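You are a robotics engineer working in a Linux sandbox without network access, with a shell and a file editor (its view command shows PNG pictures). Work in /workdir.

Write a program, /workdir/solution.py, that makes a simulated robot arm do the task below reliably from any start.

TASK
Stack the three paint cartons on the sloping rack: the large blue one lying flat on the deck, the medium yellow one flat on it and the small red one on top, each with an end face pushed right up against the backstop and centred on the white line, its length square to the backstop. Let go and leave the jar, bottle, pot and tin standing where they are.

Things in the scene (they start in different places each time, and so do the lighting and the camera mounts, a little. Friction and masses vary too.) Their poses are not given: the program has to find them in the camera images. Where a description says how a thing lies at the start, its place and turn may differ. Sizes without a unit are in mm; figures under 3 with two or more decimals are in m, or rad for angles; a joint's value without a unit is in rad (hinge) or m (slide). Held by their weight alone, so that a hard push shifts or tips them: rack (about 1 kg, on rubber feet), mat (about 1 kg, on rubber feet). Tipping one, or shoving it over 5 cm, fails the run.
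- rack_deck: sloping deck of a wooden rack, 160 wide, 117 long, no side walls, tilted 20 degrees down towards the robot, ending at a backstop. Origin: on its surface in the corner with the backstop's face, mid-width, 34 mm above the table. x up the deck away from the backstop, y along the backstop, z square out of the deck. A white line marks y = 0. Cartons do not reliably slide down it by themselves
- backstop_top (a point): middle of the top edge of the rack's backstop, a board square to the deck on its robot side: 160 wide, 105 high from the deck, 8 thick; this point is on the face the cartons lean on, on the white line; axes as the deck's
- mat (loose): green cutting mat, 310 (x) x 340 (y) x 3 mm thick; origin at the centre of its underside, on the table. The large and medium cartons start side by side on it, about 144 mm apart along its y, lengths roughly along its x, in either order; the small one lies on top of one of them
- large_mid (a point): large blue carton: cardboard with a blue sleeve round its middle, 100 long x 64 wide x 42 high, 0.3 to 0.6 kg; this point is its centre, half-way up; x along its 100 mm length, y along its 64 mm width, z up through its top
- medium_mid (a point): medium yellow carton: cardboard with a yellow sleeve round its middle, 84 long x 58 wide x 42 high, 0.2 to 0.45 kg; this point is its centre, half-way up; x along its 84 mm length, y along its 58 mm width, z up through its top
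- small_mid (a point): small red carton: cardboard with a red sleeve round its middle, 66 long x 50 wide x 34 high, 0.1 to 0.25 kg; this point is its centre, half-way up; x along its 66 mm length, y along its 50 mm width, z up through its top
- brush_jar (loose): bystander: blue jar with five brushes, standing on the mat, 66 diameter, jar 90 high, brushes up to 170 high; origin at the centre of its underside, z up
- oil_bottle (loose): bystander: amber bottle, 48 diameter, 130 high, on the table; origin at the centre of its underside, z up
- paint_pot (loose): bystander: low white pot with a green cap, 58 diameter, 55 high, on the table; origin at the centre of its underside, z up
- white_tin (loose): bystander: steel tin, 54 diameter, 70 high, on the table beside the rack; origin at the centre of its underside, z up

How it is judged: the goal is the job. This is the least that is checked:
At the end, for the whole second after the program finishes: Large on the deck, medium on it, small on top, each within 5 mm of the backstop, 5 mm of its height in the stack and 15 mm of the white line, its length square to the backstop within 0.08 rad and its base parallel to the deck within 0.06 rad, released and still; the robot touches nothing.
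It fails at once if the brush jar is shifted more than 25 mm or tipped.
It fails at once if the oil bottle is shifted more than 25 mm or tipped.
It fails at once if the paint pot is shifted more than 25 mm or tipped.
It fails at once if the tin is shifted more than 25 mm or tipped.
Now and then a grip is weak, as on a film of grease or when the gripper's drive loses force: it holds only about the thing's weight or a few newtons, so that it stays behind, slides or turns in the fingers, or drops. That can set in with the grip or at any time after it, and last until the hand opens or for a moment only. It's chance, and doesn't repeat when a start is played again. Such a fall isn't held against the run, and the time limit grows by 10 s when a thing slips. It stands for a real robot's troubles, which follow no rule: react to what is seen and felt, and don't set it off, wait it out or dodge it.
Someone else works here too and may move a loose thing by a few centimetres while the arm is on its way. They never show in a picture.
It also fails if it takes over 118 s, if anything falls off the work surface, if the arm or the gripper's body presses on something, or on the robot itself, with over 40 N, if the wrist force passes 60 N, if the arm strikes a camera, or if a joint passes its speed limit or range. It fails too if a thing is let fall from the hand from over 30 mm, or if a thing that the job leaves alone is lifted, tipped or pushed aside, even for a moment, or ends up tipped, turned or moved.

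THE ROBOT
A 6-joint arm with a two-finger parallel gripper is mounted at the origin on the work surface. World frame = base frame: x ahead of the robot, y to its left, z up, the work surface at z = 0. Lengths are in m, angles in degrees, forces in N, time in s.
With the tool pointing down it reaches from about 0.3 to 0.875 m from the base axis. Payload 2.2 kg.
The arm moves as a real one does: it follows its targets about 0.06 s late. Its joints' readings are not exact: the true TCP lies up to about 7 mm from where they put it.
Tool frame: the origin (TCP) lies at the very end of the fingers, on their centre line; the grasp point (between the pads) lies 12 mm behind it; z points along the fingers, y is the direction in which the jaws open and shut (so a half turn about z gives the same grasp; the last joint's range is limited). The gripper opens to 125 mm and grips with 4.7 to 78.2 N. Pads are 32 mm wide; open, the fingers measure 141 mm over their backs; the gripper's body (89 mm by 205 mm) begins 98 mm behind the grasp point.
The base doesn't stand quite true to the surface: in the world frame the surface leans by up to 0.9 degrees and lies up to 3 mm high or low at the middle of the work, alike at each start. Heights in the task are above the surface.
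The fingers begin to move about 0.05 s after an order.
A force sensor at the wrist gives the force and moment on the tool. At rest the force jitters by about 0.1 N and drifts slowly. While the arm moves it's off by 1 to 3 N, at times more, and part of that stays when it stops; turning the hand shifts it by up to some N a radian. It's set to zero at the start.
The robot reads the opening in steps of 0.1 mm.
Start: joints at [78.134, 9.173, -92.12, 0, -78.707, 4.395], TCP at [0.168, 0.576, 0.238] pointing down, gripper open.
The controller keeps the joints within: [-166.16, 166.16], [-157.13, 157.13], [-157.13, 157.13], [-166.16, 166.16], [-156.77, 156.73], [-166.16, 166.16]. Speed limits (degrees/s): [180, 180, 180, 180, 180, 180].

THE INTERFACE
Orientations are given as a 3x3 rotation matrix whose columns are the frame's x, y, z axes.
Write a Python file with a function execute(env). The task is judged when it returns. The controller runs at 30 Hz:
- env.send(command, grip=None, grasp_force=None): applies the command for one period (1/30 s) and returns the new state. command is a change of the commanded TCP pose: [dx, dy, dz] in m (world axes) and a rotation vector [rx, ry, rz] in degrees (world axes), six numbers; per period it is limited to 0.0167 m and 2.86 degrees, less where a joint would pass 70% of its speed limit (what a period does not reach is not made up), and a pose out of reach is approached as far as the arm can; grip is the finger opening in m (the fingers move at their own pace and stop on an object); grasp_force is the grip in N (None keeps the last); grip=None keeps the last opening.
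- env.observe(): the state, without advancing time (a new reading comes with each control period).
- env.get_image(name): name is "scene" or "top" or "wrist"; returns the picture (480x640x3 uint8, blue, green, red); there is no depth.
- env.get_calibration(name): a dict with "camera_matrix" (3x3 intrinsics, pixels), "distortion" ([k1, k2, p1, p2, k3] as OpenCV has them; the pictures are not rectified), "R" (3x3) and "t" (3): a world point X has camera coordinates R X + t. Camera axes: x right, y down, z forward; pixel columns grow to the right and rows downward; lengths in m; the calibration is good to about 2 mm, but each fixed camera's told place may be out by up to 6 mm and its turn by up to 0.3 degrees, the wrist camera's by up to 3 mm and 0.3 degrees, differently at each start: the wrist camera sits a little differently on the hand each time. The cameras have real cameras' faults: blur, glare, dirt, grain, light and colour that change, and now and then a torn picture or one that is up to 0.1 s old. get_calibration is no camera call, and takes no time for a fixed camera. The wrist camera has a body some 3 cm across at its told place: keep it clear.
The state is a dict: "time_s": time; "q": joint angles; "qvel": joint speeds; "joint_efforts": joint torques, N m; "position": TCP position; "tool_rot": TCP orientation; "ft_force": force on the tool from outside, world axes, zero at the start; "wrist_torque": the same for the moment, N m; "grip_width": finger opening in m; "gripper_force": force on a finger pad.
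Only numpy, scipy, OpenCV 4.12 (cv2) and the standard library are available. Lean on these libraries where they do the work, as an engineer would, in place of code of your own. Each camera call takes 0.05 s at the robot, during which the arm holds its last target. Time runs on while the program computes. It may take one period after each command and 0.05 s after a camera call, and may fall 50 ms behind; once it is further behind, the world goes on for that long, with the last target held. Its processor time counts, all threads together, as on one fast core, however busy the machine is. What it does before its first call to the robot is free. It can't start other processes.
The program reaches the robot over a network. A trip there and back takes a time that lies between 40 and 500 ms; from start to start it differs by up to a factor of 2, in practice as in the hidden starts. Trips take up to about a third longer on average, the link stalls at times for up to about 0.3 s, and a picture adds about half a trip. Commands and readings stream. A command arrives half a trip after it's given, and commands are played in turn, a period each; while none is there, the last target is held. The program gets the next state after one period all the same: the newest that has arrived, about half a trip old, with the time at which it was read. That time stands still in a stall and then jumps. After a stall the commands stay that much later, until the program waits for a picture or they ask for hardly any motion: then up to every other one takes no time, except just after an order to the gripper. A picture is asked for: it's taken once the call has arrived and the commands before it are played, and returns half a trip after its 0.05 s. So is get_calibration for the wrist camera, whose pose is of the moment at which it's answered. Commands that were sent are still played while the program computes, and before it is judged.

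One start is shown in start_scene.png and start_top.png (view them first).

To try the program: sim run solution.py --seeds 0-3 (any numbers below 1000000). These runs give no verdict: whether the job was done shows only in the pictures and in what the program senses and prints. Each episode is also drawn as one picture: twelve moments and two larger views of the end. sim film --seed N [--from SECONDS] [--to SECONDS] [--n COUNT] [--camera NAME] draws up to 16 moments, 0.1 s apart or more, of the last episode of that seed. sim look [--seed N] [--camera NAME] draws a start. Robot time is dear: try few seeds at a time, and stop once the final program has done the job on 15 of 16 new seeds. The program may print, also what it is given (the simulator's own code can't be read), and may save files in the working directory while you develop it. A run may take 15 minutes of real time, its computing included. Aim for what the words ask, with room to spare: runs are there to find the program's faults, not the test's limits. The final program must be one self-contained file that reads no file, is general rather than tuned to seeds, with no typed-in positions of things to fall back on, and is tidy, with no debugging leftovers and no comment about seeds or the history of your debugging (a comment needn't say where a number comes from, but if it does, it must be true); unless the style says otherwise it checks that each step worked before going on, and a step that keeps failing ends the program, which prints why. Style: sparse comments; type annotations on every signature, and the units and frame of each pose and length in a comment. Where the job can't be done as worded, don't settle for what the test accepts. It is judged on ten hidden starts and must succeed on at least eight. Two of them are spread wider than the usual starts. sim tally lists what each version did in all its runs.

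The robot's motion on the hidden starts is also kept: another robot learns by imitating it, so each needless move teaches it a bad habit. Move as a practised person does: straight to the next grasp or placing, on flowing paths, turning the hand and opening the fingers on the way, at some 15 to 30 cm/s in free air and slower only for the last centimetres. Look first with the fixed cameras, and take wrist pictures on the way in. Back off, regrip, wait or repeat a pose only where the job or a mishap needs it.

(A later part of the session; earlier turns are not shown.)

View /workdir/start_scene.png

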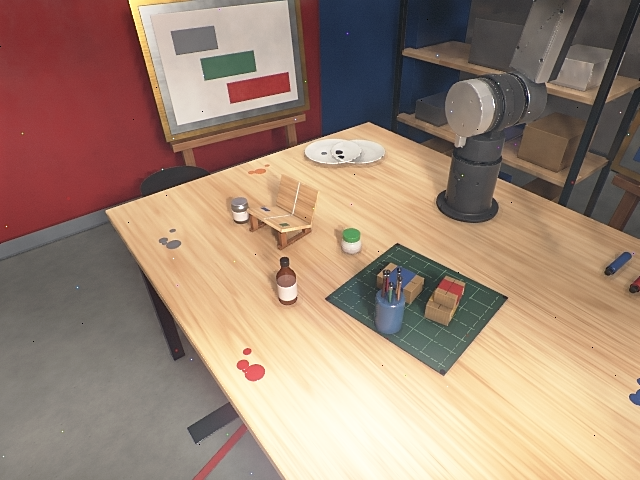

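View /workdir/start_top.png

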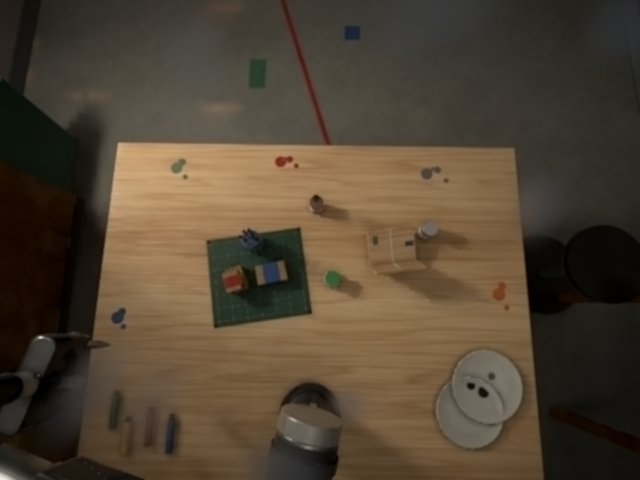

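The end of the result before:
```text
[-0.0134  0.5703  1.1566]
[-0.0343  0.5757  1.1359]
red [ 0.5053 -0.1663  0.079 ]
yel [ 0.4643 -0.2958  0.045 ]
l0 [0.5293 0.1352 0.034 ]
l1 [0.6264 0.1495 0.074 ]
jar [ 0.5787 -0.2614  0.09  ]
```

```bash
cd /workdir; cat > probe2.py <<'E'
import numpy as np, cv2, pickle, time
from scipy.spatial.transform import Rotation as Ro
def execute(env):
    np.set_printoptions(precision=4,suppress=True,linewidth=200)
    log=[];shots=[]
    s=env.observe(); P=s['position'].copy(); R=s['tool_rot'].copy()
    def shot(n='wrist'):
        im=env.get_image(n); s=env.observe(); c=env.get_calibration(n); s2=env.observe(); shots.append((n,im,c,s2))
        o=-c['R'].T@c['t']
        print(s['time_s'],s2['time_s'],'moved',(s2['position']-s['position'])*1e3,'err',(s2['position']-P)*1e3,Ro.from_matrix(s2['tool_rot']@R.T).as_rotvec(degrees=True),'cam',s2['tool_rot'].T@(o-s2['position'])*1e3,Ro.from_matrix(s2['tool_rot'].T@c['R'].T).as_rotvec(degrees=True),s2['q'],s2['ft_force'],s2['grip_width'])
    def go(p,r,T,**k):
        nonlocal P,R
        n=int(T*30);u=np.linspace(0,1,n+1);u=np.diff(u**3*(10-15*u+6*u*u))
        d=np.r_[np.array(p)-P,Ro.from_matrix(r@R.T).as_rotvec(degrees=True)]
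        for a in u:
            s=env.send(d*a,**k);P=P+d[:3]*a;log.append((P,s))
        R=r
    def rot(y,t=0): return Ro.from_euler('ZY',[y,-t],degrees=True).as_matrix()@np.diag([1,-1,-1])
    shot();shot('top');shot('scene')
    go([.54,.14,.25],rot(8,20),3);shot()
    go([.55,.14,.16],rot(8,20),1);shot()
    go([.55,.14,.22],rot(8,20),1)
    go([.505,-.166,.15],rot(35),2.5);shot()
    go([.464,-.296,.13],rot(14),1.5,grip=.1);shot()
    go([.464,-.296,.08],rot(14),1);shot()
    e=env.observe()['position']-P
    go(np.array([.464,-.296,.016])-e,rot(14),1.2);shot()
    go(P,R,1.2,grip=0,grasp_force=35);shot()
    go([.464,-.296,.2],rot(14),1.5)
    go([.53,.02,.18],rot(8,20),2.5);shot()
    go([.55,.09,.15],rot(8,20),1);shot()
    go([.57,.14,.12],rot(8,20),1);shot();shot('scene')
    z=rot(8,20)[:,2];f0=env.observe()['ft_force']
    for i in range(300):
        s=env.send(np.r_[z*.0003,0,0,0]);P=P+z*.0003;log.append((P,s))
        if (s['ft_force']-f0)@z<-4:break
    go(P,R,.7);shot()
    go(P-z*.004,R,.7);go(P,R,.5)
    z=-rot(8,20)[:,0];f0=env.observe()['ft_force']
    for i in range(300):
        s=env.send(np.r_[z*.0003,0,0,0]);P=P+z*.0003;log.append((P,s))
        if (s['ft_force']-f0)@z<-3:break
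    go(P,R,.7);shot()
    go(P,R,1,grip=.1);shot()
    go(P-R[:,2]*.09,R,1);shot();shot('scene')
    pickle.dump((log,shots),open('d/w1.pkl','wb'))
E
sim run probe2.py --seeds 1; cat > m3.py <<'E'
import pickle,cv2,numpy as np
log,sh=pickle.load(open('d/w1.pkl','rb'))
A=[s[1] for s in sh[3:] if s[0]=='wrist']
print(len(A));A=A[:6]+A[7:11]+A[12:]
cv2.imwrite('pics/W.png',np.vstack([np.hstack(A[i:i+3]) for i in range(0,12,3)]))
E
python3 m3.py; python3 -c "import matplotlib"
```

View /workdir/pics/W.png

```text
seed 1: ran (45.42 s)
  peaks (forces smoothed over 0.04 s; joint_speed as a share of its limit): {'wrist_N': 35.15, 'joint_speed': 0.29}
  printed:
    0.225 0.4083 moved [0.0083 0.0602 0.0808] err [ 0.0065 -0.1735 -0.2276] [-0.0262  0.0063 -0.0048] cam [  70.0501  -12.8852 -205.5334] [-9.8367 -9.8564 89.6374] [ 78.1277   9.5365 -92.7043   0.131  -78.6927   4.3945] [ 0.099  -0.0756 -0.2589] 0.12500799999999998
    0.7333 0.7333 moved [0. 0. 0.] err [ 0.0132 -0.1194 -0.1579] [-0.018   0.004  -0.0039] cam [ -544.5505   320.9855 -1009.5729] [  3.961   16.7902 164.1566] [ 78.1286   9.5337 -92.6999   0.1304 -78.6913   4.3945] [ 0.0271 -0.0043 -0.4125] 0.12500799999999998
    1.1 1.1 moved [0. 0. 0.] err [-0.0019 -0.171  -0.2312] [-0.0262  0.0067 -0.0042] cam [ 319.2415  845.2455 -526.7382] [ 44.8958 -30.236  -63.7217] [ 78.1284   9.5367 -92.7044   0.1313 -78.6924   4.3944] [-0.0713 -0.1007 -0.3364] 0.12500799999999998
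    4.4667 4.65 moved [ 0.0563  0.046  -0.0015] err [1.8401 5.6154 9.0864] [ 0.0672 -0.9102  0.0404] cam [  70.0507  -12.8858 -205.5339] [-9.8366 -9.8563 89.6373] [  23.6142  -16.602  -117.9493   -6.5084  -58.6259   17.9727] [-0.8352 -0.1905 -0.6073] 0.12500799999999998
    6.025 6.2083 moved [-0.0063  0.0264  0.1036] err [2.1417 5.3092 9.0327] [ 0.0639 -0.9211  0.0075] cam [  70.0512  -12.8862 -205.5337] [-9.8366 -9.8563 89.6372] [  23.029   -10.9912 -123.3399   -7.2762  -47.6317   18.9683] [-0.8536 -0.112  -0.5107] 0.12500799999999998
    10.0167 10.2 moved [-0.041  -0.0776  0.004 ] err [2.1284 5.5295 9.228 ] [ 0.479  -0.8019  0.0555] cam [  70.0502  -12.8855 -205.5333] [-9.8366 -9.8563 89.6374] [ -13.0848    2.2445 -108.1914    0.695   -68.8932  -48.3868] [-0.2503 -0.1981 -0.3044] 0.12500799999999998
    12.0333 12.2 moved [0.0339 0.0121 0.02  ] err [2.0409 5.4808 9.0764] [ 0.1692 -0.8957  0.0452] cam [  70.0519  -12.895  -205.5258] [-9.8361 -9.8574 89.6369] [ -27.545     5.6942 -106.8406    0.6144  -66.7507  -41.8292] [-0.4469 -0.1519 -0.3653] 0.100048
    13.5417 13.7833 moved [-0.1088  0.0595 -0.1166] err [2.027  5.0051 9.1325] [ 0.1361 -0.8967  0.0376] cam [  70.0815  -12.8593 -205.5985] [-9.8371 -9.8468 89.6376] [ -27.5692    8.8984 -109.1213    0.6112  -61.25    -41.8974] [-0.4948 -0.1936 -0.2873] 0.100048
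    15.3417 15.5083 moved [ 0.0923 -0.0413  0.0561] err [2.2557 5.1285 9.2608] [ 0.1487 -0.9245  0.0321] cam [  70.0507  -12.8854 -205.5336] [-9.8366 -9.8563 89.6374] [ -28.1306   14.889  -111.1143    0.7079  -53.2538  -42.5825] [-0.3551 -0.169  -0.2521] 0.100048
    17.0 17.225 moved [-0.0007 -0.0011  0.0013] err [2.2535 5.1593 9.2035] [ 0.158  -0.9423  0.0319] cam [  70.0511  -12.8869 -205.5327] [-9.8366 -9.8564 89.6372] [ -28.1399   14.8836 -111.1263    0.7289  -53.2361  -42.6043] [-0.6742 -0.342   0.7932] 0.05792799999999999
    21.5917 21.775 moved [-0.0193 -0.0175 -0.3219] err [1.8994 5.1665 9.2208] [ 0.0746 -0.9187 -0.0181] cam [  70.0505  -12.8861 -205.5335] [-9.8366 -9.8563 89.6373] [   7.5939  -18.5169 -126.2645    0.1128  -51.3324   -0.4517] [-0.6419 -0.2772 -4.5386] 0.05792799999999999
    23.1167 23.3333 moved [-0.0393 -0.0704 -0.0005] err [1.761  5.454  8.7006] [ 0.0416 -0.8749  0.0361] cam [  70.0504  -12.8861 -205.5336] [-9.8366 -9.8564 89.6374] [  16.7376  -12.2298 -125.2113   -4.3679  -46.4602   11.1227] [-0.7612 -0.2155 -4.3729] 0.05792799999999999
    24.675 24.8667 moved [ 0.0269 -0.0162  0.0269] err [2.012  5.4127 8.9998] [ 0.0515 -0.9053  0.0222] cam [  70.0604  -12.8901 -205.5452] [-9.835  -9.8554 89.6371] [  22.044    -5.2919 -122.9347   -7.4848  -42.2847   18.6587] [-0.5263 -0.1738 -4.3722] 0.05792799999999999
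    25.2083 25.2083 moved [0. 0. 0.] err [2.0437 5.4238 9.1814] [ 0.0575 -0.9198  0.0215] cam [ 747.6294 -427.402  -379.1686] [  49.1107  -71.0454 -120.8256] [  22.0438   -5.3127 -122.9369   -7.4842  -42.2877   18.6586] [-0.574  -0.2395 -4.2805] 0.05792799999999999
    33.35 33.525 moved [-0.0016  0.     -0.0021] err [ 1.2862  5.1658 12.0335] [-0.0484 -0.7512  0.0197] cam [  70.0507  -12.8862 -205.5335] [-9.8366 -9.8563 89.6372] [  21.4149    2.652  -122.1568   -8.4054  -35.2943   19.3822] [-23.3054  -3.5966  27.0201] 0.05792799999999999
    40.4417 40.6417 moved [-0.0011  0.0002 -0.0006] err [ 5.209   6.2886 11.5924] [ 0.1323 -1.3295  0.1704] cam [  70.0508  -12.8863 -205.5338] [-9.8366 -9.8563 89.6372] [  22.5751   -1.8079 -128.3712   -9.6344  -33.0983   21.5298] [ 5.3353 -0.3885 -1.7471] 0.05792799999999999
    41.9583 42.125 moved [ 0.0083 -0.0023 -0.0006] err [1.7001 5.271  8.8664] [ 0.0613 -0.8893  0.0082] cam [  70.0527  -12.8862 -205.536 ] [-9.8363 -9.8562 89.6374] [  22.595    -1.7505 -128.5116   -9.508   -33.3444   21.6092] [-0.7546 -0.2559 -0.0858] 0.100048
    43.5083 43.7167 moved [0.3478 0.1874 0.3019] err [1.6945 5.2815 8.7847] [ 0.0594 -0.8816  0.0116] cam [  70.0412  -12.887  -205.5261] [-9.8372 -9.857  89.6371] [  23.7438  -14.0588 -128.9238   -7.9018  -45.2605   20.3044] [-0.5062 -0.2899 -0.4443] 0.100048
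    44.0333 44.0333 moved [0. 0. 0.] err [1.8364 5.3413 8.9476] [ 0.0653 -0.8949  0.0112] cam [ 788.8831 -427.6822 -348.8175] [  49.0745  -71.0491 -120.835 ] [  23.7435  -14.0581 -128.9085   -7.9017  -45.2606   20.3044] [-0.6675 -0.4022 -0.4678] 0.100048
seed 1 drawn, picture: /workdir/pics/film_13_1.png
1 run
14
Traceback (most recent call last):
  File "<string>", line 1, in <module>
    import matplotlib
ModuleNotFoundError: No module named 'matplotlib'
```

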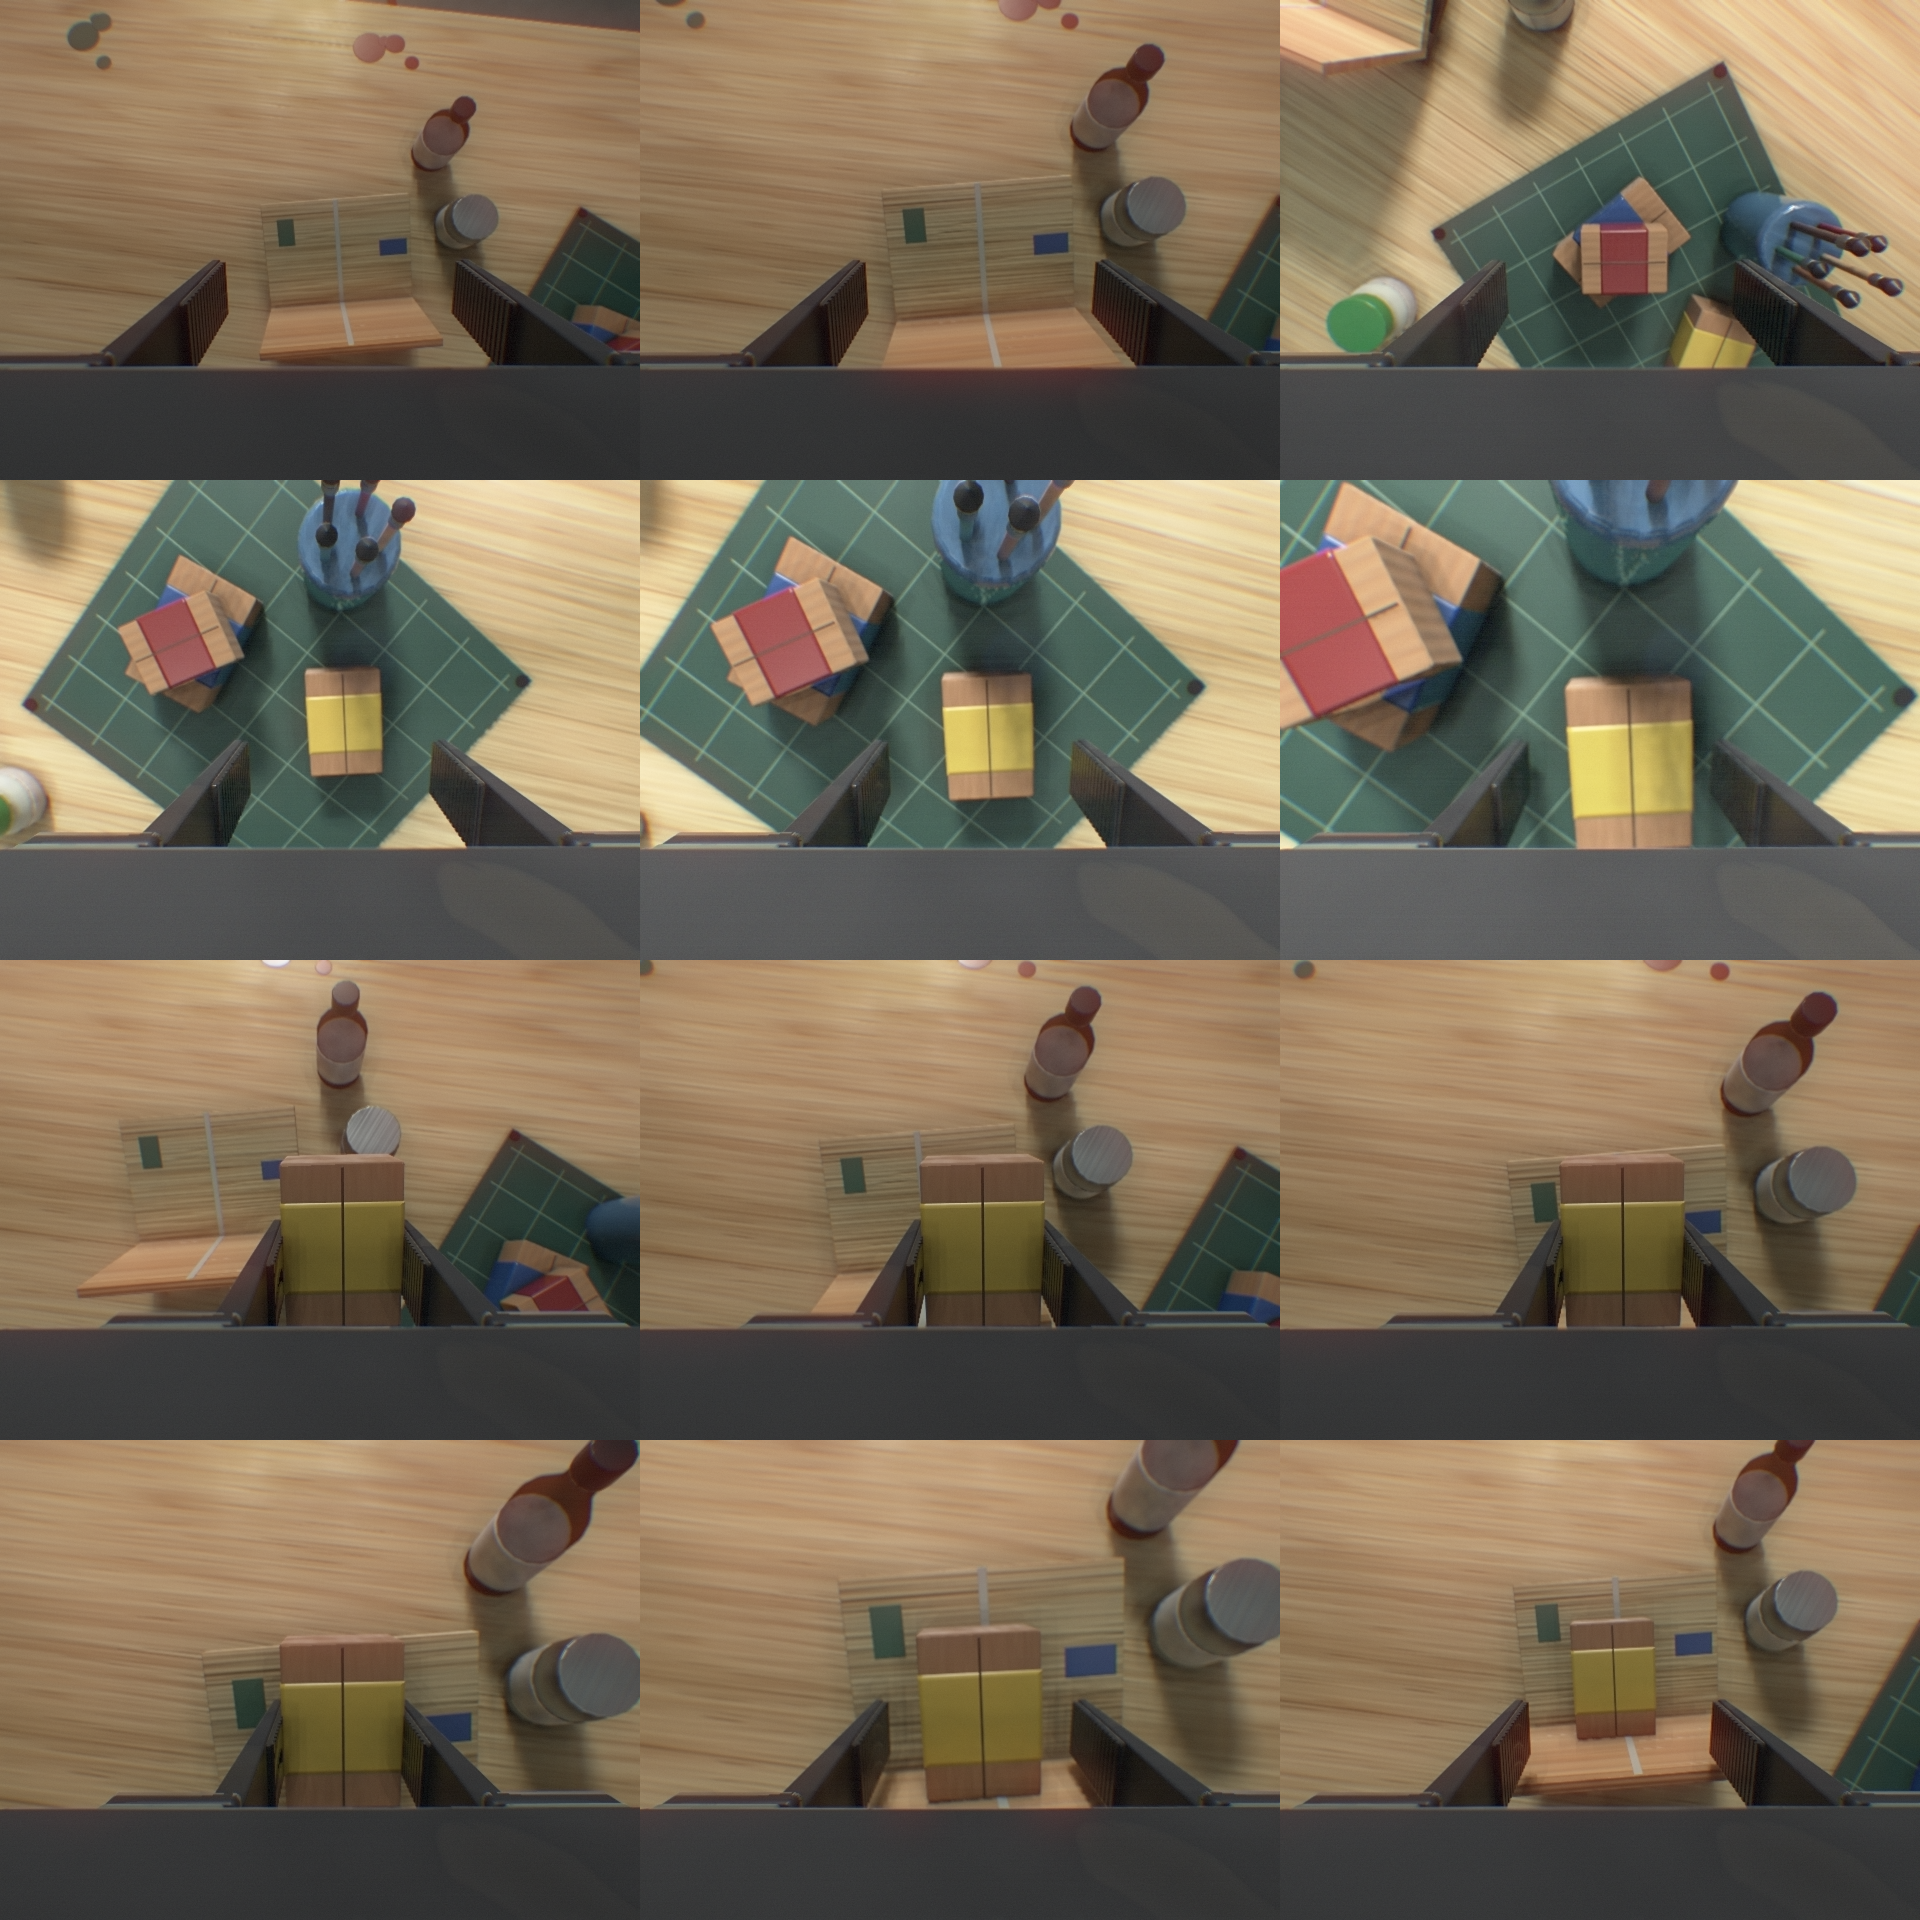

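```bash
cd /workdir; cat > m4.py <<'E'
import pickle,cv2,numpy as np
np.set_printoptions(precision=2,suppress=True,linewidth=200)
log,sh=pickle.load(open('d/w1.pkl','rb'))
off=np.array([2,5.3,9])*1e-3
for i,(P,s) in enumerate(log):
    t=s['time_s']
    if (t<2.2 and i%2==0) or (15.5<t<16.4 and i%2==0) or (17<t<21.5 and i%4==0) or 31.9<t<32.8 or (33.5<t<35.2 and i%3==0) or (38.8<t<39.9):
        R=s['tool_rot'];print('%.3f'%t,R.T@(P+off-s['position'])*1e3,R.T@s['position']*1e3,R.T@s['ft_force'],R.T@s['wrist_torque'],'%.4f %.1f'%(s['grip_width'],s['gripper_force']))
cv2.imwrite('pics/z.png',np.hstack([cv2.resize(sh[4][1][150:380,200:480],None,fx=3,fy=3,interpolation=cv2.INTER_CUBIC),cv2.resize(sh[5][1][150:380,200:480],None,fx=3,fy=3,interpolation=cv2.INTER_CUBIC)]))
E
python3 m4.py
```

View /workdir/pics/film_13_1.png

View /workdir/pics/z.png

```text
1.108 [ 5.65  0.38 -9.31] [ 590.4    -0.97 -238.89] [ 0.   -0.08  0.35] [ 0.   -0.01 -0.02] 0.1250 0.0
1.167 [ 5.54  0.54 -9.31] [ 590.4    -0.97 -238.89] [-0.01 -0.06  0.37] [-0.03 -0.02 -0.01] 0.1250 0.0
1.267 [ 5.2   1.13 -9.39] [ 590.33   -0.98 -238.9 ] [-0.09  0.07  0.23] [-0.02 -0.02  0.01] 0.1250 0.0
1.325 [ 4.36  2.38 -9.37] [ 590.4    -0.97 -238.89] [ 0.1  -0.03  0.23] [-0.02 -0.02  0.01] 0.1250 0.0
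1.383 [ 3.03  4.48 -9.48] [ 590.36   -0.98 -238.9 ] [0.04 0.1  0.3 ] [ 0.   -0.01  0.  ] 0.1250 0.0
1.467 [ 1.03  7.61 -9.56] [ 590.38   -1.   -238.84] [0.32 0.08 0.68] [-0.01  0.01  0.  ] 0.1250 0.0
1.533 [-1.66 11.6  -8.65] [ 590.7   -1.3 -239. ] [-0.16 -0.48  1.19] [ 0.02 -0.05  0.01] 0.1250 0.0
1.600 [-6.12 15.72 -5.89] [ 593.17   -1.52 -238.34] [ 0.77 -0.73  0.89] [0.04 0.01 0.  ] 0.1250 0.0
1.650 [-10.78  20.81  -3.97] [ 594.78   -1.61 -237.52] [ 0.56 -0.4  -0.02] [-0.01 -0.    0.01] 0.1250 0.0
1.725 [-14.7   25.9   -2.67] [ 594.99   -2.79 -235.97] [ 0.3  -0.93  0.3 ] [ 0.06  0.01 -0.  ] 0.1250 0.0
1.775 [-18.51  32.42  -2.57] [ 593.66   -3.7  -234.96] [ 0.32 -0.9   0.49] [ 0.04 -0.01 -0.  ] 0.1250 0.0
1.833 [-22.14  38.92  -2.5 ] [ 591.8    -4.83 -233.32] [ 0.51 -0.44 -0.3 ] [ 0.05 -0.01 -0.02] 0.1250 0.0
1.933 [-22.67  41.44  -2.02] [ 587.72   -7.41 -229.68] [0.86 0.03 0.62] [ 0.06 -0.05  0.01] 0.1250 0.0
1.992 [-25.55  48.21  -2.01] [ 584.73   -9.15 -227.1 ] [ 0.35 -0.69  0.46] [ 0.06 -0.03 -0.  ] 0.1250 0.0
2.050 [-28.08  55.36  -2.04] [ 581.31  -11.01 -224.22] [ 0.38 -0.66  0.22] [ 0.07 -0.06 -0.01] 0.1250 0.0
2.117 [-29.24  61.44  -2.04] [ 576.95  -13.25 -220.55] [ 0.44 -0.95  0.69] [ 0.05 -0.08 -0.  ] 0.1250 0.0
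15.533 [-0.15 -0.17  0.21] [378.79 399.56  -9.44] [-0.55  0.06  0.51] [-0.03 -0.02 -0.  ] 0.1000 0.0
15.600 [-0.14 -0.17  0.2 ] [378.78 399.57  -9.41] [-0.5   0.29  0.42] [-0.05 -0.04  0.01] 0.1000 0.0
15.667 [-0.09 -0.11  0.16] [378.72 399.5   -9.44] [-0.56  0.16  0.48] [-0.04 -0.03  0.01] 0.1000 0.0
15.742 [ 0.03 -0.02  0.07] [378.61 399.41  -9.48] [-0.59  0.02  0.42] [-0.04 -0.03  0.02] 0.1000 0.0
15.775 [ 0.01 -0.03  0.08] [378.62 399.42  -9.47] [-0.49  0.12  0.49] [-0.05 -0.03  0.01] 0.0968 0.0
15.875 [ 0.   -0.04  0.09] [378.63 399.43  -9.46] [-0.56  0.18  0.41] [-0.03 -0.04 -0.01] 0.0745 0.0
15.942 [-0.16 -0.47  0.23] [379.18 399.52  -9.15] [ 1.06 -0.73  1.91] [ 0.1   0.21 -0.02] 0.0580 35.1
16.008 [-0.22 -0.19  0.2 ] [378.82 399.62  -9.22] [-0.99  0.93 -0.35] [-0.25 -0.16  0.  ] 0.0579 34.8
16.050 [-0.21 -0.21  0.2 ] [378.9  399.55  -9.29] [-0.21 -0.49 -1.24] [ 0.1   0.05 -0.06] 0.0579 34.8
16.092 [-0.22 -0.19  0.2 ] [378.82 399.62  -9.22] [-1.05  0.8  -0.43] [-0.24 -0.16 -0.  ] 0.0579 34.8
16.200 [-0.22 -0.2   0.2 ] [378.84 399.6   -9.24] [-0.85  0.35 -0.66] [-0.14 -0.11 -0.01] 0.0579 34.8
16.267 [-0.22 -0.2   0.2 ] [378.85 399.59  -9.25] [-0.72  0.21 -0.83] [-0.08 -0.07 -0.01] 0.0579 34.8
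16.342 [-0.21 -0.2   0.2 ] [378.86 399.59  -9.26] [-0.55  0.13 -0.84] [-0.07 -0.05 -0.02] 0.0579 34.8
16.392 [-0.22 -0.2   0.2 ] [378.85 399.6   -9.25] [-0.69  0.18 -0.8 ] [-0.1  -0.07 -0.02] 0.0579 34.8
17.275 [-0.22 -0.2   0.18] [378.85 399.59  -9.25] [-0.71  0.11 -0.96] [-0.08 -0.08 -0.02] 0.0579 34.8
17.417 [-0.14 -0.24 -2.03] [378.85 399.59  -9.25] [-0.69  0.09 -0.85] [-0.08 -0.07 -0.02] 0.0579 34.8
17.517 [  0.15  -0.44 -10.98] [378.85 399.59  -9.25] [-0.61  0.22 -0.81] [-0.08 -0.06 -0.03] 0.0579 34.8
17.692 [  3.02   1.54 -27.29] [376.59 396.84 -14.26] [-2.12 -1.92  4.77] [ 0.24 -0.34  0.02] 0.0579 34.8
17.808 [  3.89   0.93 -47.78] [376.68 396.6  -18.82] [-0.92  0.16  6.17] [-0.04 -0.12 -0.  ] 0.0579 34.8
17.950 [  4.07  -0.07 -59.97] [377.92 396.44 -36.44] [-0.53  0.24  5.92] [-0.07 -0.08 -0.  ] 0.0579 34.8
18.083 [  3.    -1.28 -65.83] [380.44 397.05 -60.42] [0.21 0.18 5.17] [-0.04 -0.04 -0.01] 0.0579 34.8
18.217 [  3.16  -1.12 -65.15] [381.19 396.27 -90.6 ] [-0.17  0.17  4.35] [-0.03 -0.09 -0.01] 0.0579 34.8
18.325 [  2.82  -1.26 -62.18] [ 382.4   396.08 -116.44] [ 0.08 -0.23  4.4 ] [-0.04 -0.07  0.01] 0.0579 34.8
18.467 [  2.01  -1.03 -44.55] [ 383.84  395.73 -148.77] [-0.48  0.09  3.48] [-0.02 -0.07  0.  ] 0.0579 34.8
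18.617 [  1.1   -0.73 -23.17] [ 385.08  395.46 -176.6 ] [-0.4  -0.12  3.48] [-0.02 -0.07  0.01] 0.0579 34.8
18.750 [ 0.41 -0.59 -8.09] [ 385.52  395.56 -192.92] [-0.59  0.27  2.83] [-0.03 -0.08  0.02] 0.0579 34.8
18.867 [ 0.43 -0.54 -1.65] [ 385.21  395.08 -200.28] [-0.51  0.17  3.43] [-0.03 -0.07 -0.01] 0.0579 34.8
19.008 [ 1.85 -2.66 -0.22] [ 384.59  394.54 -202.53] [-0.55  0.28  4.44] [-0.03 -0.07 -0.  ] 0.0579 34.8
19.133 [ 4.62 -8.69  0.3 ] [ 384.9   394.28 -202.54] [-0.54  0.65  4.64] [-0.07 -0.06  0.  ] 0.0579 34.8
19.283 [  8.43 -18.04   2.28] [ 387.06  393.12 -201.71] [-0.66  1.24  4.22] [-0.18 -0.11 -0.  ] 0.0579 34.8
19.375 [ 13.86 -29.23   2.88] [ 390.66  388.09 -199.26] [-0.71  0.95  4.39] [-0.07 -0.08  0.01] 0.0579 34.8
19.550 [ 16.9  -35.57   3.29] [ 401.9   372.55 -191.2 ] [-0.94  0.91  4.62] [-0.1  -0.15  0.  ] 0.0579 34.8
19.633 [ 23.53 -50.23   4.82] [ 409.61  362.05 -185.62] [-1.24  1.03  4.2 ] [-0.09 -0.19 -0.01] 0.0579 34.8
19.808 [ 23.67 -51.92   5.66] [ 429.69  333.22 -169.96] [-0.38  1.58  4.42] [-0.07 -0.25  0.02] 0.0579 34.8
19.950 [ 24.59 -55.31   6.77] [ 448.65  303.96 -153.56] [-1.2   0.55  4.44] [-0.05 -0.34  0.01] 0.0579 34.8
20.067 [ 26.52 -61.24   8.25] [ 465.22  276.72 -137.73] [-2.17  0.59  3.67] [-0.05 -0.41  0.  ] 0.0579 34.8
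20.217 [ 24.1  -57.5    8.79] [ 486.36  238.89 -114.95] [-1.56 -0.7   3.81] [-0.02 -0.51  0.  ] 0.0579 34.8
20.317 [ 25.31 -62.01  10.09] [499.68 212.87 -98.78] [-1.75  0.39  4.43] [-0.02 -0.55 -0.01] 0.0579 34.8
20.483 [ 19.29 -48.48   9.07] [519.79 168.75 -71.32] [-1.59 -0.27  4.97] [ 0.05 -0.66 -0.01] 0.0579 34.8
20.608 [ 18.06 -46.25   9.03] [530.41 142.71 -54.2 ] [-2.59  4.1   4.23] [-0.45 -0.74  0.03] 0.0579 34.8
20.750 [ 13.72 -35.04   7.6 ] [541.74 112.2  -33.79] [-2.17  0.01  4.61] [-0.01 -0.8  -0.01] 0.0579 34.8
20.858 [ 11.4  -28.06   6.55] [548.19  92.44 -20.42] [-2.17  0.12  4.09] [ 0.04 -0.84 -0.01] 0.0579 34.8
21.000 [  7.43 -16.2    4.5 ] [554.46  72.02  -6.37] [-2.07 -0.8   4.15] [ 0.04 -0.87 -0.02] 0.0579 34.8
21.150 [ 3.86 -6.23  2.5 ] [558.83  57.91   4.05] [-2.34 -0.57  4.56] [ 0.07 -0.95  0.01] 0.0579 34.8
31.917 [-0.06 -0.02  3.13] [593.18 -64.11 146.01] [-2.17  0.09  3.86] [-0.03 -0.97 -0.01] 0.0579 34.8
31.950 [-0.06 -0.02  3.13] [593.18 -64.11 146.31] [-2.31 -0.02  3.78] [-0.05 -0.97 -0.02] 0.0579 34.8
31.967 [-0.06 -0.02  3.28] [593.18 -64.11 146.46] [-2.25 -0.06  3.81] [-0.04 -0.95 -0.02] 0.0579 34.8
32.000 [-0.06 -0.02  3.28] [593.17 -64.11 146.76] [-2.26  0.13  3.75] [-0.02 -0.98 -0.  ] 0.0579 34.8
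32.050 [-0.06 -0.02  3.13] [593.16 -64.11 147.21] [-2.25  0.13  3.82] [-0.03 -0.95 -0.01] 0.0579 34.8
32.083 [-0.05 -0.02  3.13] [593.16 -64.11 147.51] [-2.28  0.11  3.93] [-0.03 -0.97 -0.02] 0.0579 34.8
32.100 [-0.06 -0.02  3.28] [593.16 -64.11 147.66] [-2.33  0.09  3.87] [-0.03 -0.97 -0.02] 0.0579 34.8
32.133 [-0.06 -0.02  3.28] [593.15 -64.11 147.96] [-2.25  0.19  3.77] [-0.02 -0.98 -0.03] 0.0579 34.8
32.167 [-0.06 -0.02  3.28] [593.15 -64.11 148.26] [-2.18  0.13  3.65] [-0.04 -0.97 -0.01] 0.0579 34.8
32.200 [-0.06 -0.02  3.28] [593.14 -64.11 148.56] [-2.3   0.2   3.72] [-0.05 -0.97 -0.02] 0.0579 34.8
32.233 [-0.06 -0.02  3.28] [593.14 -64.11 148.86] [-2.34  0.25  3.64] [-0.03 -0.96 -0.01] 0.0579 34.8
32.275 [-0.1  -0.03  3.23] [593.16 -64.15 149.24] [-2.35  0.43  0.35] [ 0.02 -0.97  0.01] 0.0579 34.8
32.308 [-0.16 -0.04  3.51] [593.28 -64.   149.07] [-3.61  0.11 -1.1 ] [ 0.09 -1.34 -0.05] 0.0579 34.8
32.325 [-0.16 -0.03  3.48] [593.31 -63.97 149.04] [-3.93  0.37 -3.66] [ 0.09 -1.36 -0.03] 0.0579 34.8
32.358 [-0.19 -0.04  3.42] [593.37 -63.97 148.92] [-4.95  0.13 -7.18] [ 0.26 -1.6  -0.06] 0.0579 34.8
32.392 [-0.21 -0.04  3.38] [593.44 -63.95 148.81] [ -5.8    0.35 -10.79] [ 0.29 -1.81 -0.06] 0.0579 34.8
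32.433 [-0.24 -0.05  3.33] [593.52 -63.94 148.66] [ -7.02   0.21 -14.77] [ 0.4  -2.07 -0.07] 0.0579 34.8
32.467 [-0.26 -0.05  3.29] [593.58 -63.93 148.51] [ -7.8   0.3 -17.9] [ 0.48 -2.26 -0.09] 0.0579 34.9
32.525 [-0.3  -0.05  3.23] [593.7  -63.89 148.29] [ -9.14   0.39 -22.95] [ 0.59 -2.57 -0.07] 0.0579 34.9
32.542 [-0.31 -0.05  3.21] [593.74 -63.88 148.23] [ -9.59   0.32 -24.51] [ 0.62 -2.65 -0.11] 0.0579 34.9
32.558 [-0.32 -0.05  3.19] [593.77 -63.87 148.16] [-10.1    0.42 -25.89] [ 0.65 -2.77 -0.1 ] 0.0579 34.9
32.592 [-0.35 -0.05  3.16] [593.84 -63.86 148.03] [-11.02   0.45 -28.74] [ 0.74 -2.92 -0.09] 0.0579 34.9
32.642 [-0.38 -0.05  3.11] [593.94 -63.85 147.83] [-12.02   0.41 -32.93] [ 0.82 -3.21 -0.1 ] 0.0579 35.0
32.675 [-0.4  -0.04  3.09] [593.98 -63.85 147.74] [-12.56   0.44 -33.83] [ 0.84 -3.31 -0.11] 0.0579 35.0
32.725 [-0.39 -0.04  3.09] [593.98 -63.85 147.74] [-12.47   0.49 -33.56] [ 0.81 -3.3  -0.12] 0.0579 35.0
32.758 [-0.39 -0.04  3.09] [593.98 -63.85 147.73] [-12.49   0.45 -33.69] [ 0.81 -3.31 -0.13] 0.0579 35.0
32.783 [-0.39 -0.04  3.09] [593.98 -63.85 147.73] [-12.57   0.48 -33.6 ] [ 0.83 -3.32 -0.1 ] 0.0579 35.0
33.558 [-0.4  -0.04  3.09] [593.98 -63.86 147.73] [-12.53   0.43 -33.63] [ 0.82 -3.29 -0.12] 0.0579 35.0
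33.650 [-0.39 -0.04  2.89] [593.98 -63.85 147.73] [-12.53   0.44 -33.67] [ 0.83 -3.29 -0.11] 0.0579 35.0
33.758 [-0.38 -0.04  2.25] [593.98 -63.85 147.73] [-12.54   0.45 -33.53] [ 0.81 -3.31 -0.12] 0.0579 35.0
33.858 [-0.37 -0.04  1.27] [593.98 -63.86 147.73] [-12.5    0.42 -33.59] [ 0.83 -3.3  -0.11] 0.0579 35.0
33.908 [-0.36 -0.04  0.23] [593.98 -63.85 147.73] [-12.49   0.5  -33.67] [ 0.82 -3.3  -0.12] 0.0579 35.0
34.067 [-0.3  -0.04 -0.42] [593.83 -63.9  147.99] [-10.98   0.44 -22.94] [ 0.65 -3.   -0.11] 0.0579 34.9
34.142 [-0.25 -0.04 -0.65] [593.72 -63.95 148.13] [ -9.74   0.15 -14.97] [ 0.46 -2.69 -0.11] 0.0579 34.9
34.250 [-1.43  0.01 -0.49] [594.42 -64.2  149.77] [-3.93  0.74  0.04] [-0.04 -1.38 -0.05] 0.0579 34.8
34.350 [-2.39  0.26  0.  ] [595.04 -64.52 150.58] [-2.05  0.34  3.69] [-0.02 -0.94 -0.  ] 0.0579 34.8
34.458 [-1.61  0.07  0.02] [594.38 -64.16 150.19] [-2.45  0.22  3.76] [-0.06 -0.98 -0.01] 0.0579 34.8
34.558 [-0.95 -0.12 -0.05] [593.86 -63.9  149.72] [-2.2   0.28  3.72] [-0.06 -0.99 -0.  ] 0.0579 34.8
34.650 [-0.57 -0.15 -0.02] [593.56 -63.95 149.32] [-2.16  0.24  3.68] [-0.06 -0.98 -0.02] 0.0579 34.8
34.733 [-0.72 -0.15  0.03] [593.44 -64.03 149.13] [-2.19  0.21  3.86] [-0.03 -0.97 -0.01] 0.0579 34.8
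34.867 [-1.46 -0.16  0.06] [593.31 -64.07 148.92] [-2.21  0.21  4.02] [-0.01 -0.97 -0.02] 0.0579 34.8
34.958 [-2.27 -0.17  0.05] [593.24 -64.08 148.84] [-2.14  0.27  3.82] [-0.03 -0.97  0.01] 0.0579 34.8
35.050 [-2.53 -0.33  0.11] [592.64 -63.91 148.62] [-1.95  0.33  3.79] [-0.03 -0.94 -0.03] 0.0579 34.8
35.158 [-1.7  -0.71 -0.02] [591.06 -64.05 147.92] [-2.33  0.5   3.81] [-0.06 -1.   -0.01] 0.0579 34.8
38.808 [-2.7  -0.01  0.06] [558.92 -64.13 148.12] [-1.79  0.24  3.74] [-0.05 -0.98 -0.02] 0.0579 34.8
38.858 [-2.55 -0.01  0.06] [558.47 -64.13 148.11] [-2.09  0.21  3.89] [-0.04 -0.96 -0.02] 0.0579 34.8
38.892 [-2.54 -0.01  0.06] [558.17 -64.13 148.11] [-2.16  0.19  3.95] [-0.03 -0.97 -0.01] 0.0579 34.8
38.908 [-2.69 -0.01  0.06] [558.02 -64.13 148.1 ] [-2.06  0.09  3.88] [-0.04 -0.96 -0.03] 0.0579 34.8
38.917 [-2.92 -0.01  0.06] [557.95 -64.13 148.1 ] [-2.14  0.12  3.86] [-0.03 -0.95 -0.02] 0.0579 34.8
38.917 [-3.22 -0.01  0.05] [557.95 -64.13 148.1 ] [-2.14  0.12  3.86] [-0.03 -0.95 -0.02] 0.0579 34.8
38.917 [-3.52 -0.01  0.05] [557.95 -64.13 148.1 ] [-2.14  0.12  3.86] [-0.03 -0.95 -0.02] 0.0579 34.8
38.917 [-3.82 -0.01  0.04] [557.95 -64.13 148.1 ] [-2.14  0.12  3.86] [-0.03 -0.95 -0.02] 0.0579 34.8
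38.917 [-4.12 -0.01  0.04] [557.95 -64.13 148.1 ] [-2.14  0.12  3.86] [-0.03 -0.95 -0.02] 0.0579 34.8
38.917 [-4.42 -0.01  0.03] [557.95 -64.13 148.1 ] [-2.14  0.12  3.86] [-0.03 -0.95 -0.02] 0.0579 34.8
38.917 [-4.72 -0.01  0.03] [557.95 -64.13 148.1 ] [-2.14  0.12  3.86] [-0.03 -0.95 -0.02] 0.0579 34.8
39.183 [-4.42  0.24  0.41] [557.   -63.79 149.26] [0.03 0.25 4.08] [-0.08 -0.47 -0.08] 0.0579 34.8
39.200 [-4.73  0.24  0.41] [557.   -63.85 149.25] [-0.19  0.32  4.16] [-0.09 -0.48 -0.07] 0.0579 34.8
39.233 [-5.02  0.23  0.39] [556.99 -63.9  149.27] [-0.03  0.22  4.15] [-0.06 -0.46 -0.05] 0.0579 34.8
39.267 [-5.32  0.24  0.38] [556.99 -63.88 149.27] [-0.02  0.3   4.09] [-0.08 -0.47 -0.07] 0.0579 34.8
39.325 [-5.62  0.23  0.37] [556.96 -64.   149.34] [0.24 0.12 3.89] [-0.06 -0.41 -0.06] 0.0579 34.8
39.358 [-5.89  0.23  0.36] [556.89 -63.91 149.53] [1.05 0.22 4.03] [-0.07 -0.2  -0.11] 0.0579 34.8
39.392 [-5.85  0.27  0.42] [556.82 -63.67 149.71] [1.79 0.55 4.76] [-0.15  0.02 -0.15] 0.0579 34.8
39.425 [-5.82  0.3   0.49] [556.72 -63.58 149.93] [2.36 0.64 5.05] [-0.13  0.16 -0.17] 0.0579 34.8
39.458 [-5.77  0.33  0.55] [556.61 -63.5  150.15] [2.94 0.63 5.04] [-0.18  0.28 -0.17] 0.0579 34.8
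39.492 [-5.58  0.33  0.62] [556.4  -63.45 150.19] [3.09 0.86 4.85] [-0.22  0.37 -0.19] 0.0579 34.8
39.508 [-5.46  0.32  0.65] [556.27 -63.42 150.18] [3.24 1.04 4.39] [-0.22  0.42 -0.22] 0.0579 34.8
39.542 [-5.28  0.32  0.71] [556.07 -63.28 150.25] [3.43 1.11 4.23] [-0.28  0.46 -0.2 ] 0.0579 34.8
39.583 [-5.11  0.36  0.78] [555.84 -63.41 150.38] [3.52 0.91 4.15] [-0.21  0.46 -0.19] 0.0579 34.8
39.617 [-4.93  0.42  0.83] [555.65 -63.26 150.46] [3.85 1.1  4.07] [-0.25  0.49 -0.21] 0.0579 34.8
39.658 [-4.74  0.41  0.91] [555.41 -63.27 150.53] [3.68 1.13 3.75] [-0.27  0.51 -0.2 ] 0.0579 34.8
39.692 [-4.64  0.42  0.97] [555.27 -63.11 150.69] [4.1  1.37 3.97] [-0.33  0.61 -0.24] 0.0579 34.8
39.725 [-4.56  0.43  1.02] [555.14 -63.   150.87] [4.27 1.29 4.19] [-0.36  0.68 -0.23] 0.0579 34.8
39.758 [-4.45  0.43  1.07] [554.98 -62.99 151.  ] [4.51 1.28 3.68] [-0.35  0.68 -0.24] 0.0579 34.8
39.792 [-4.22  0.49  1.13] [554.73 -63.11 150.98] [4.29 0.92 3.35] [-0.3   0.64 -0.22] 0.0579 34.8
39.817 [-4.09  0.53  1.17] [554.61 -62.95 151.  ] [4.13 1.   3.13] [-0.33  0.65 -0.25] 0.0579 34.8
39.850 [-3.99  0.51  1.21] [554.5  -63.06 150.93] [3.93 1.1  3.08] [-0.33  0.62 -0.23] 0.0579 34.8
39.850 [-3.99  0.51  1.21] [554.5  -63.06 150.93] [3.93 1.1  3.08] [-0.33  0.62 -0.23] 0.0579 34.8
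39.850 [-3.99  0.51  1.21] [554.5  -63.06 150.93] [3.93 1.1  3.08] [-0.33  0.62 -0.23] 0.0579 34.8
```

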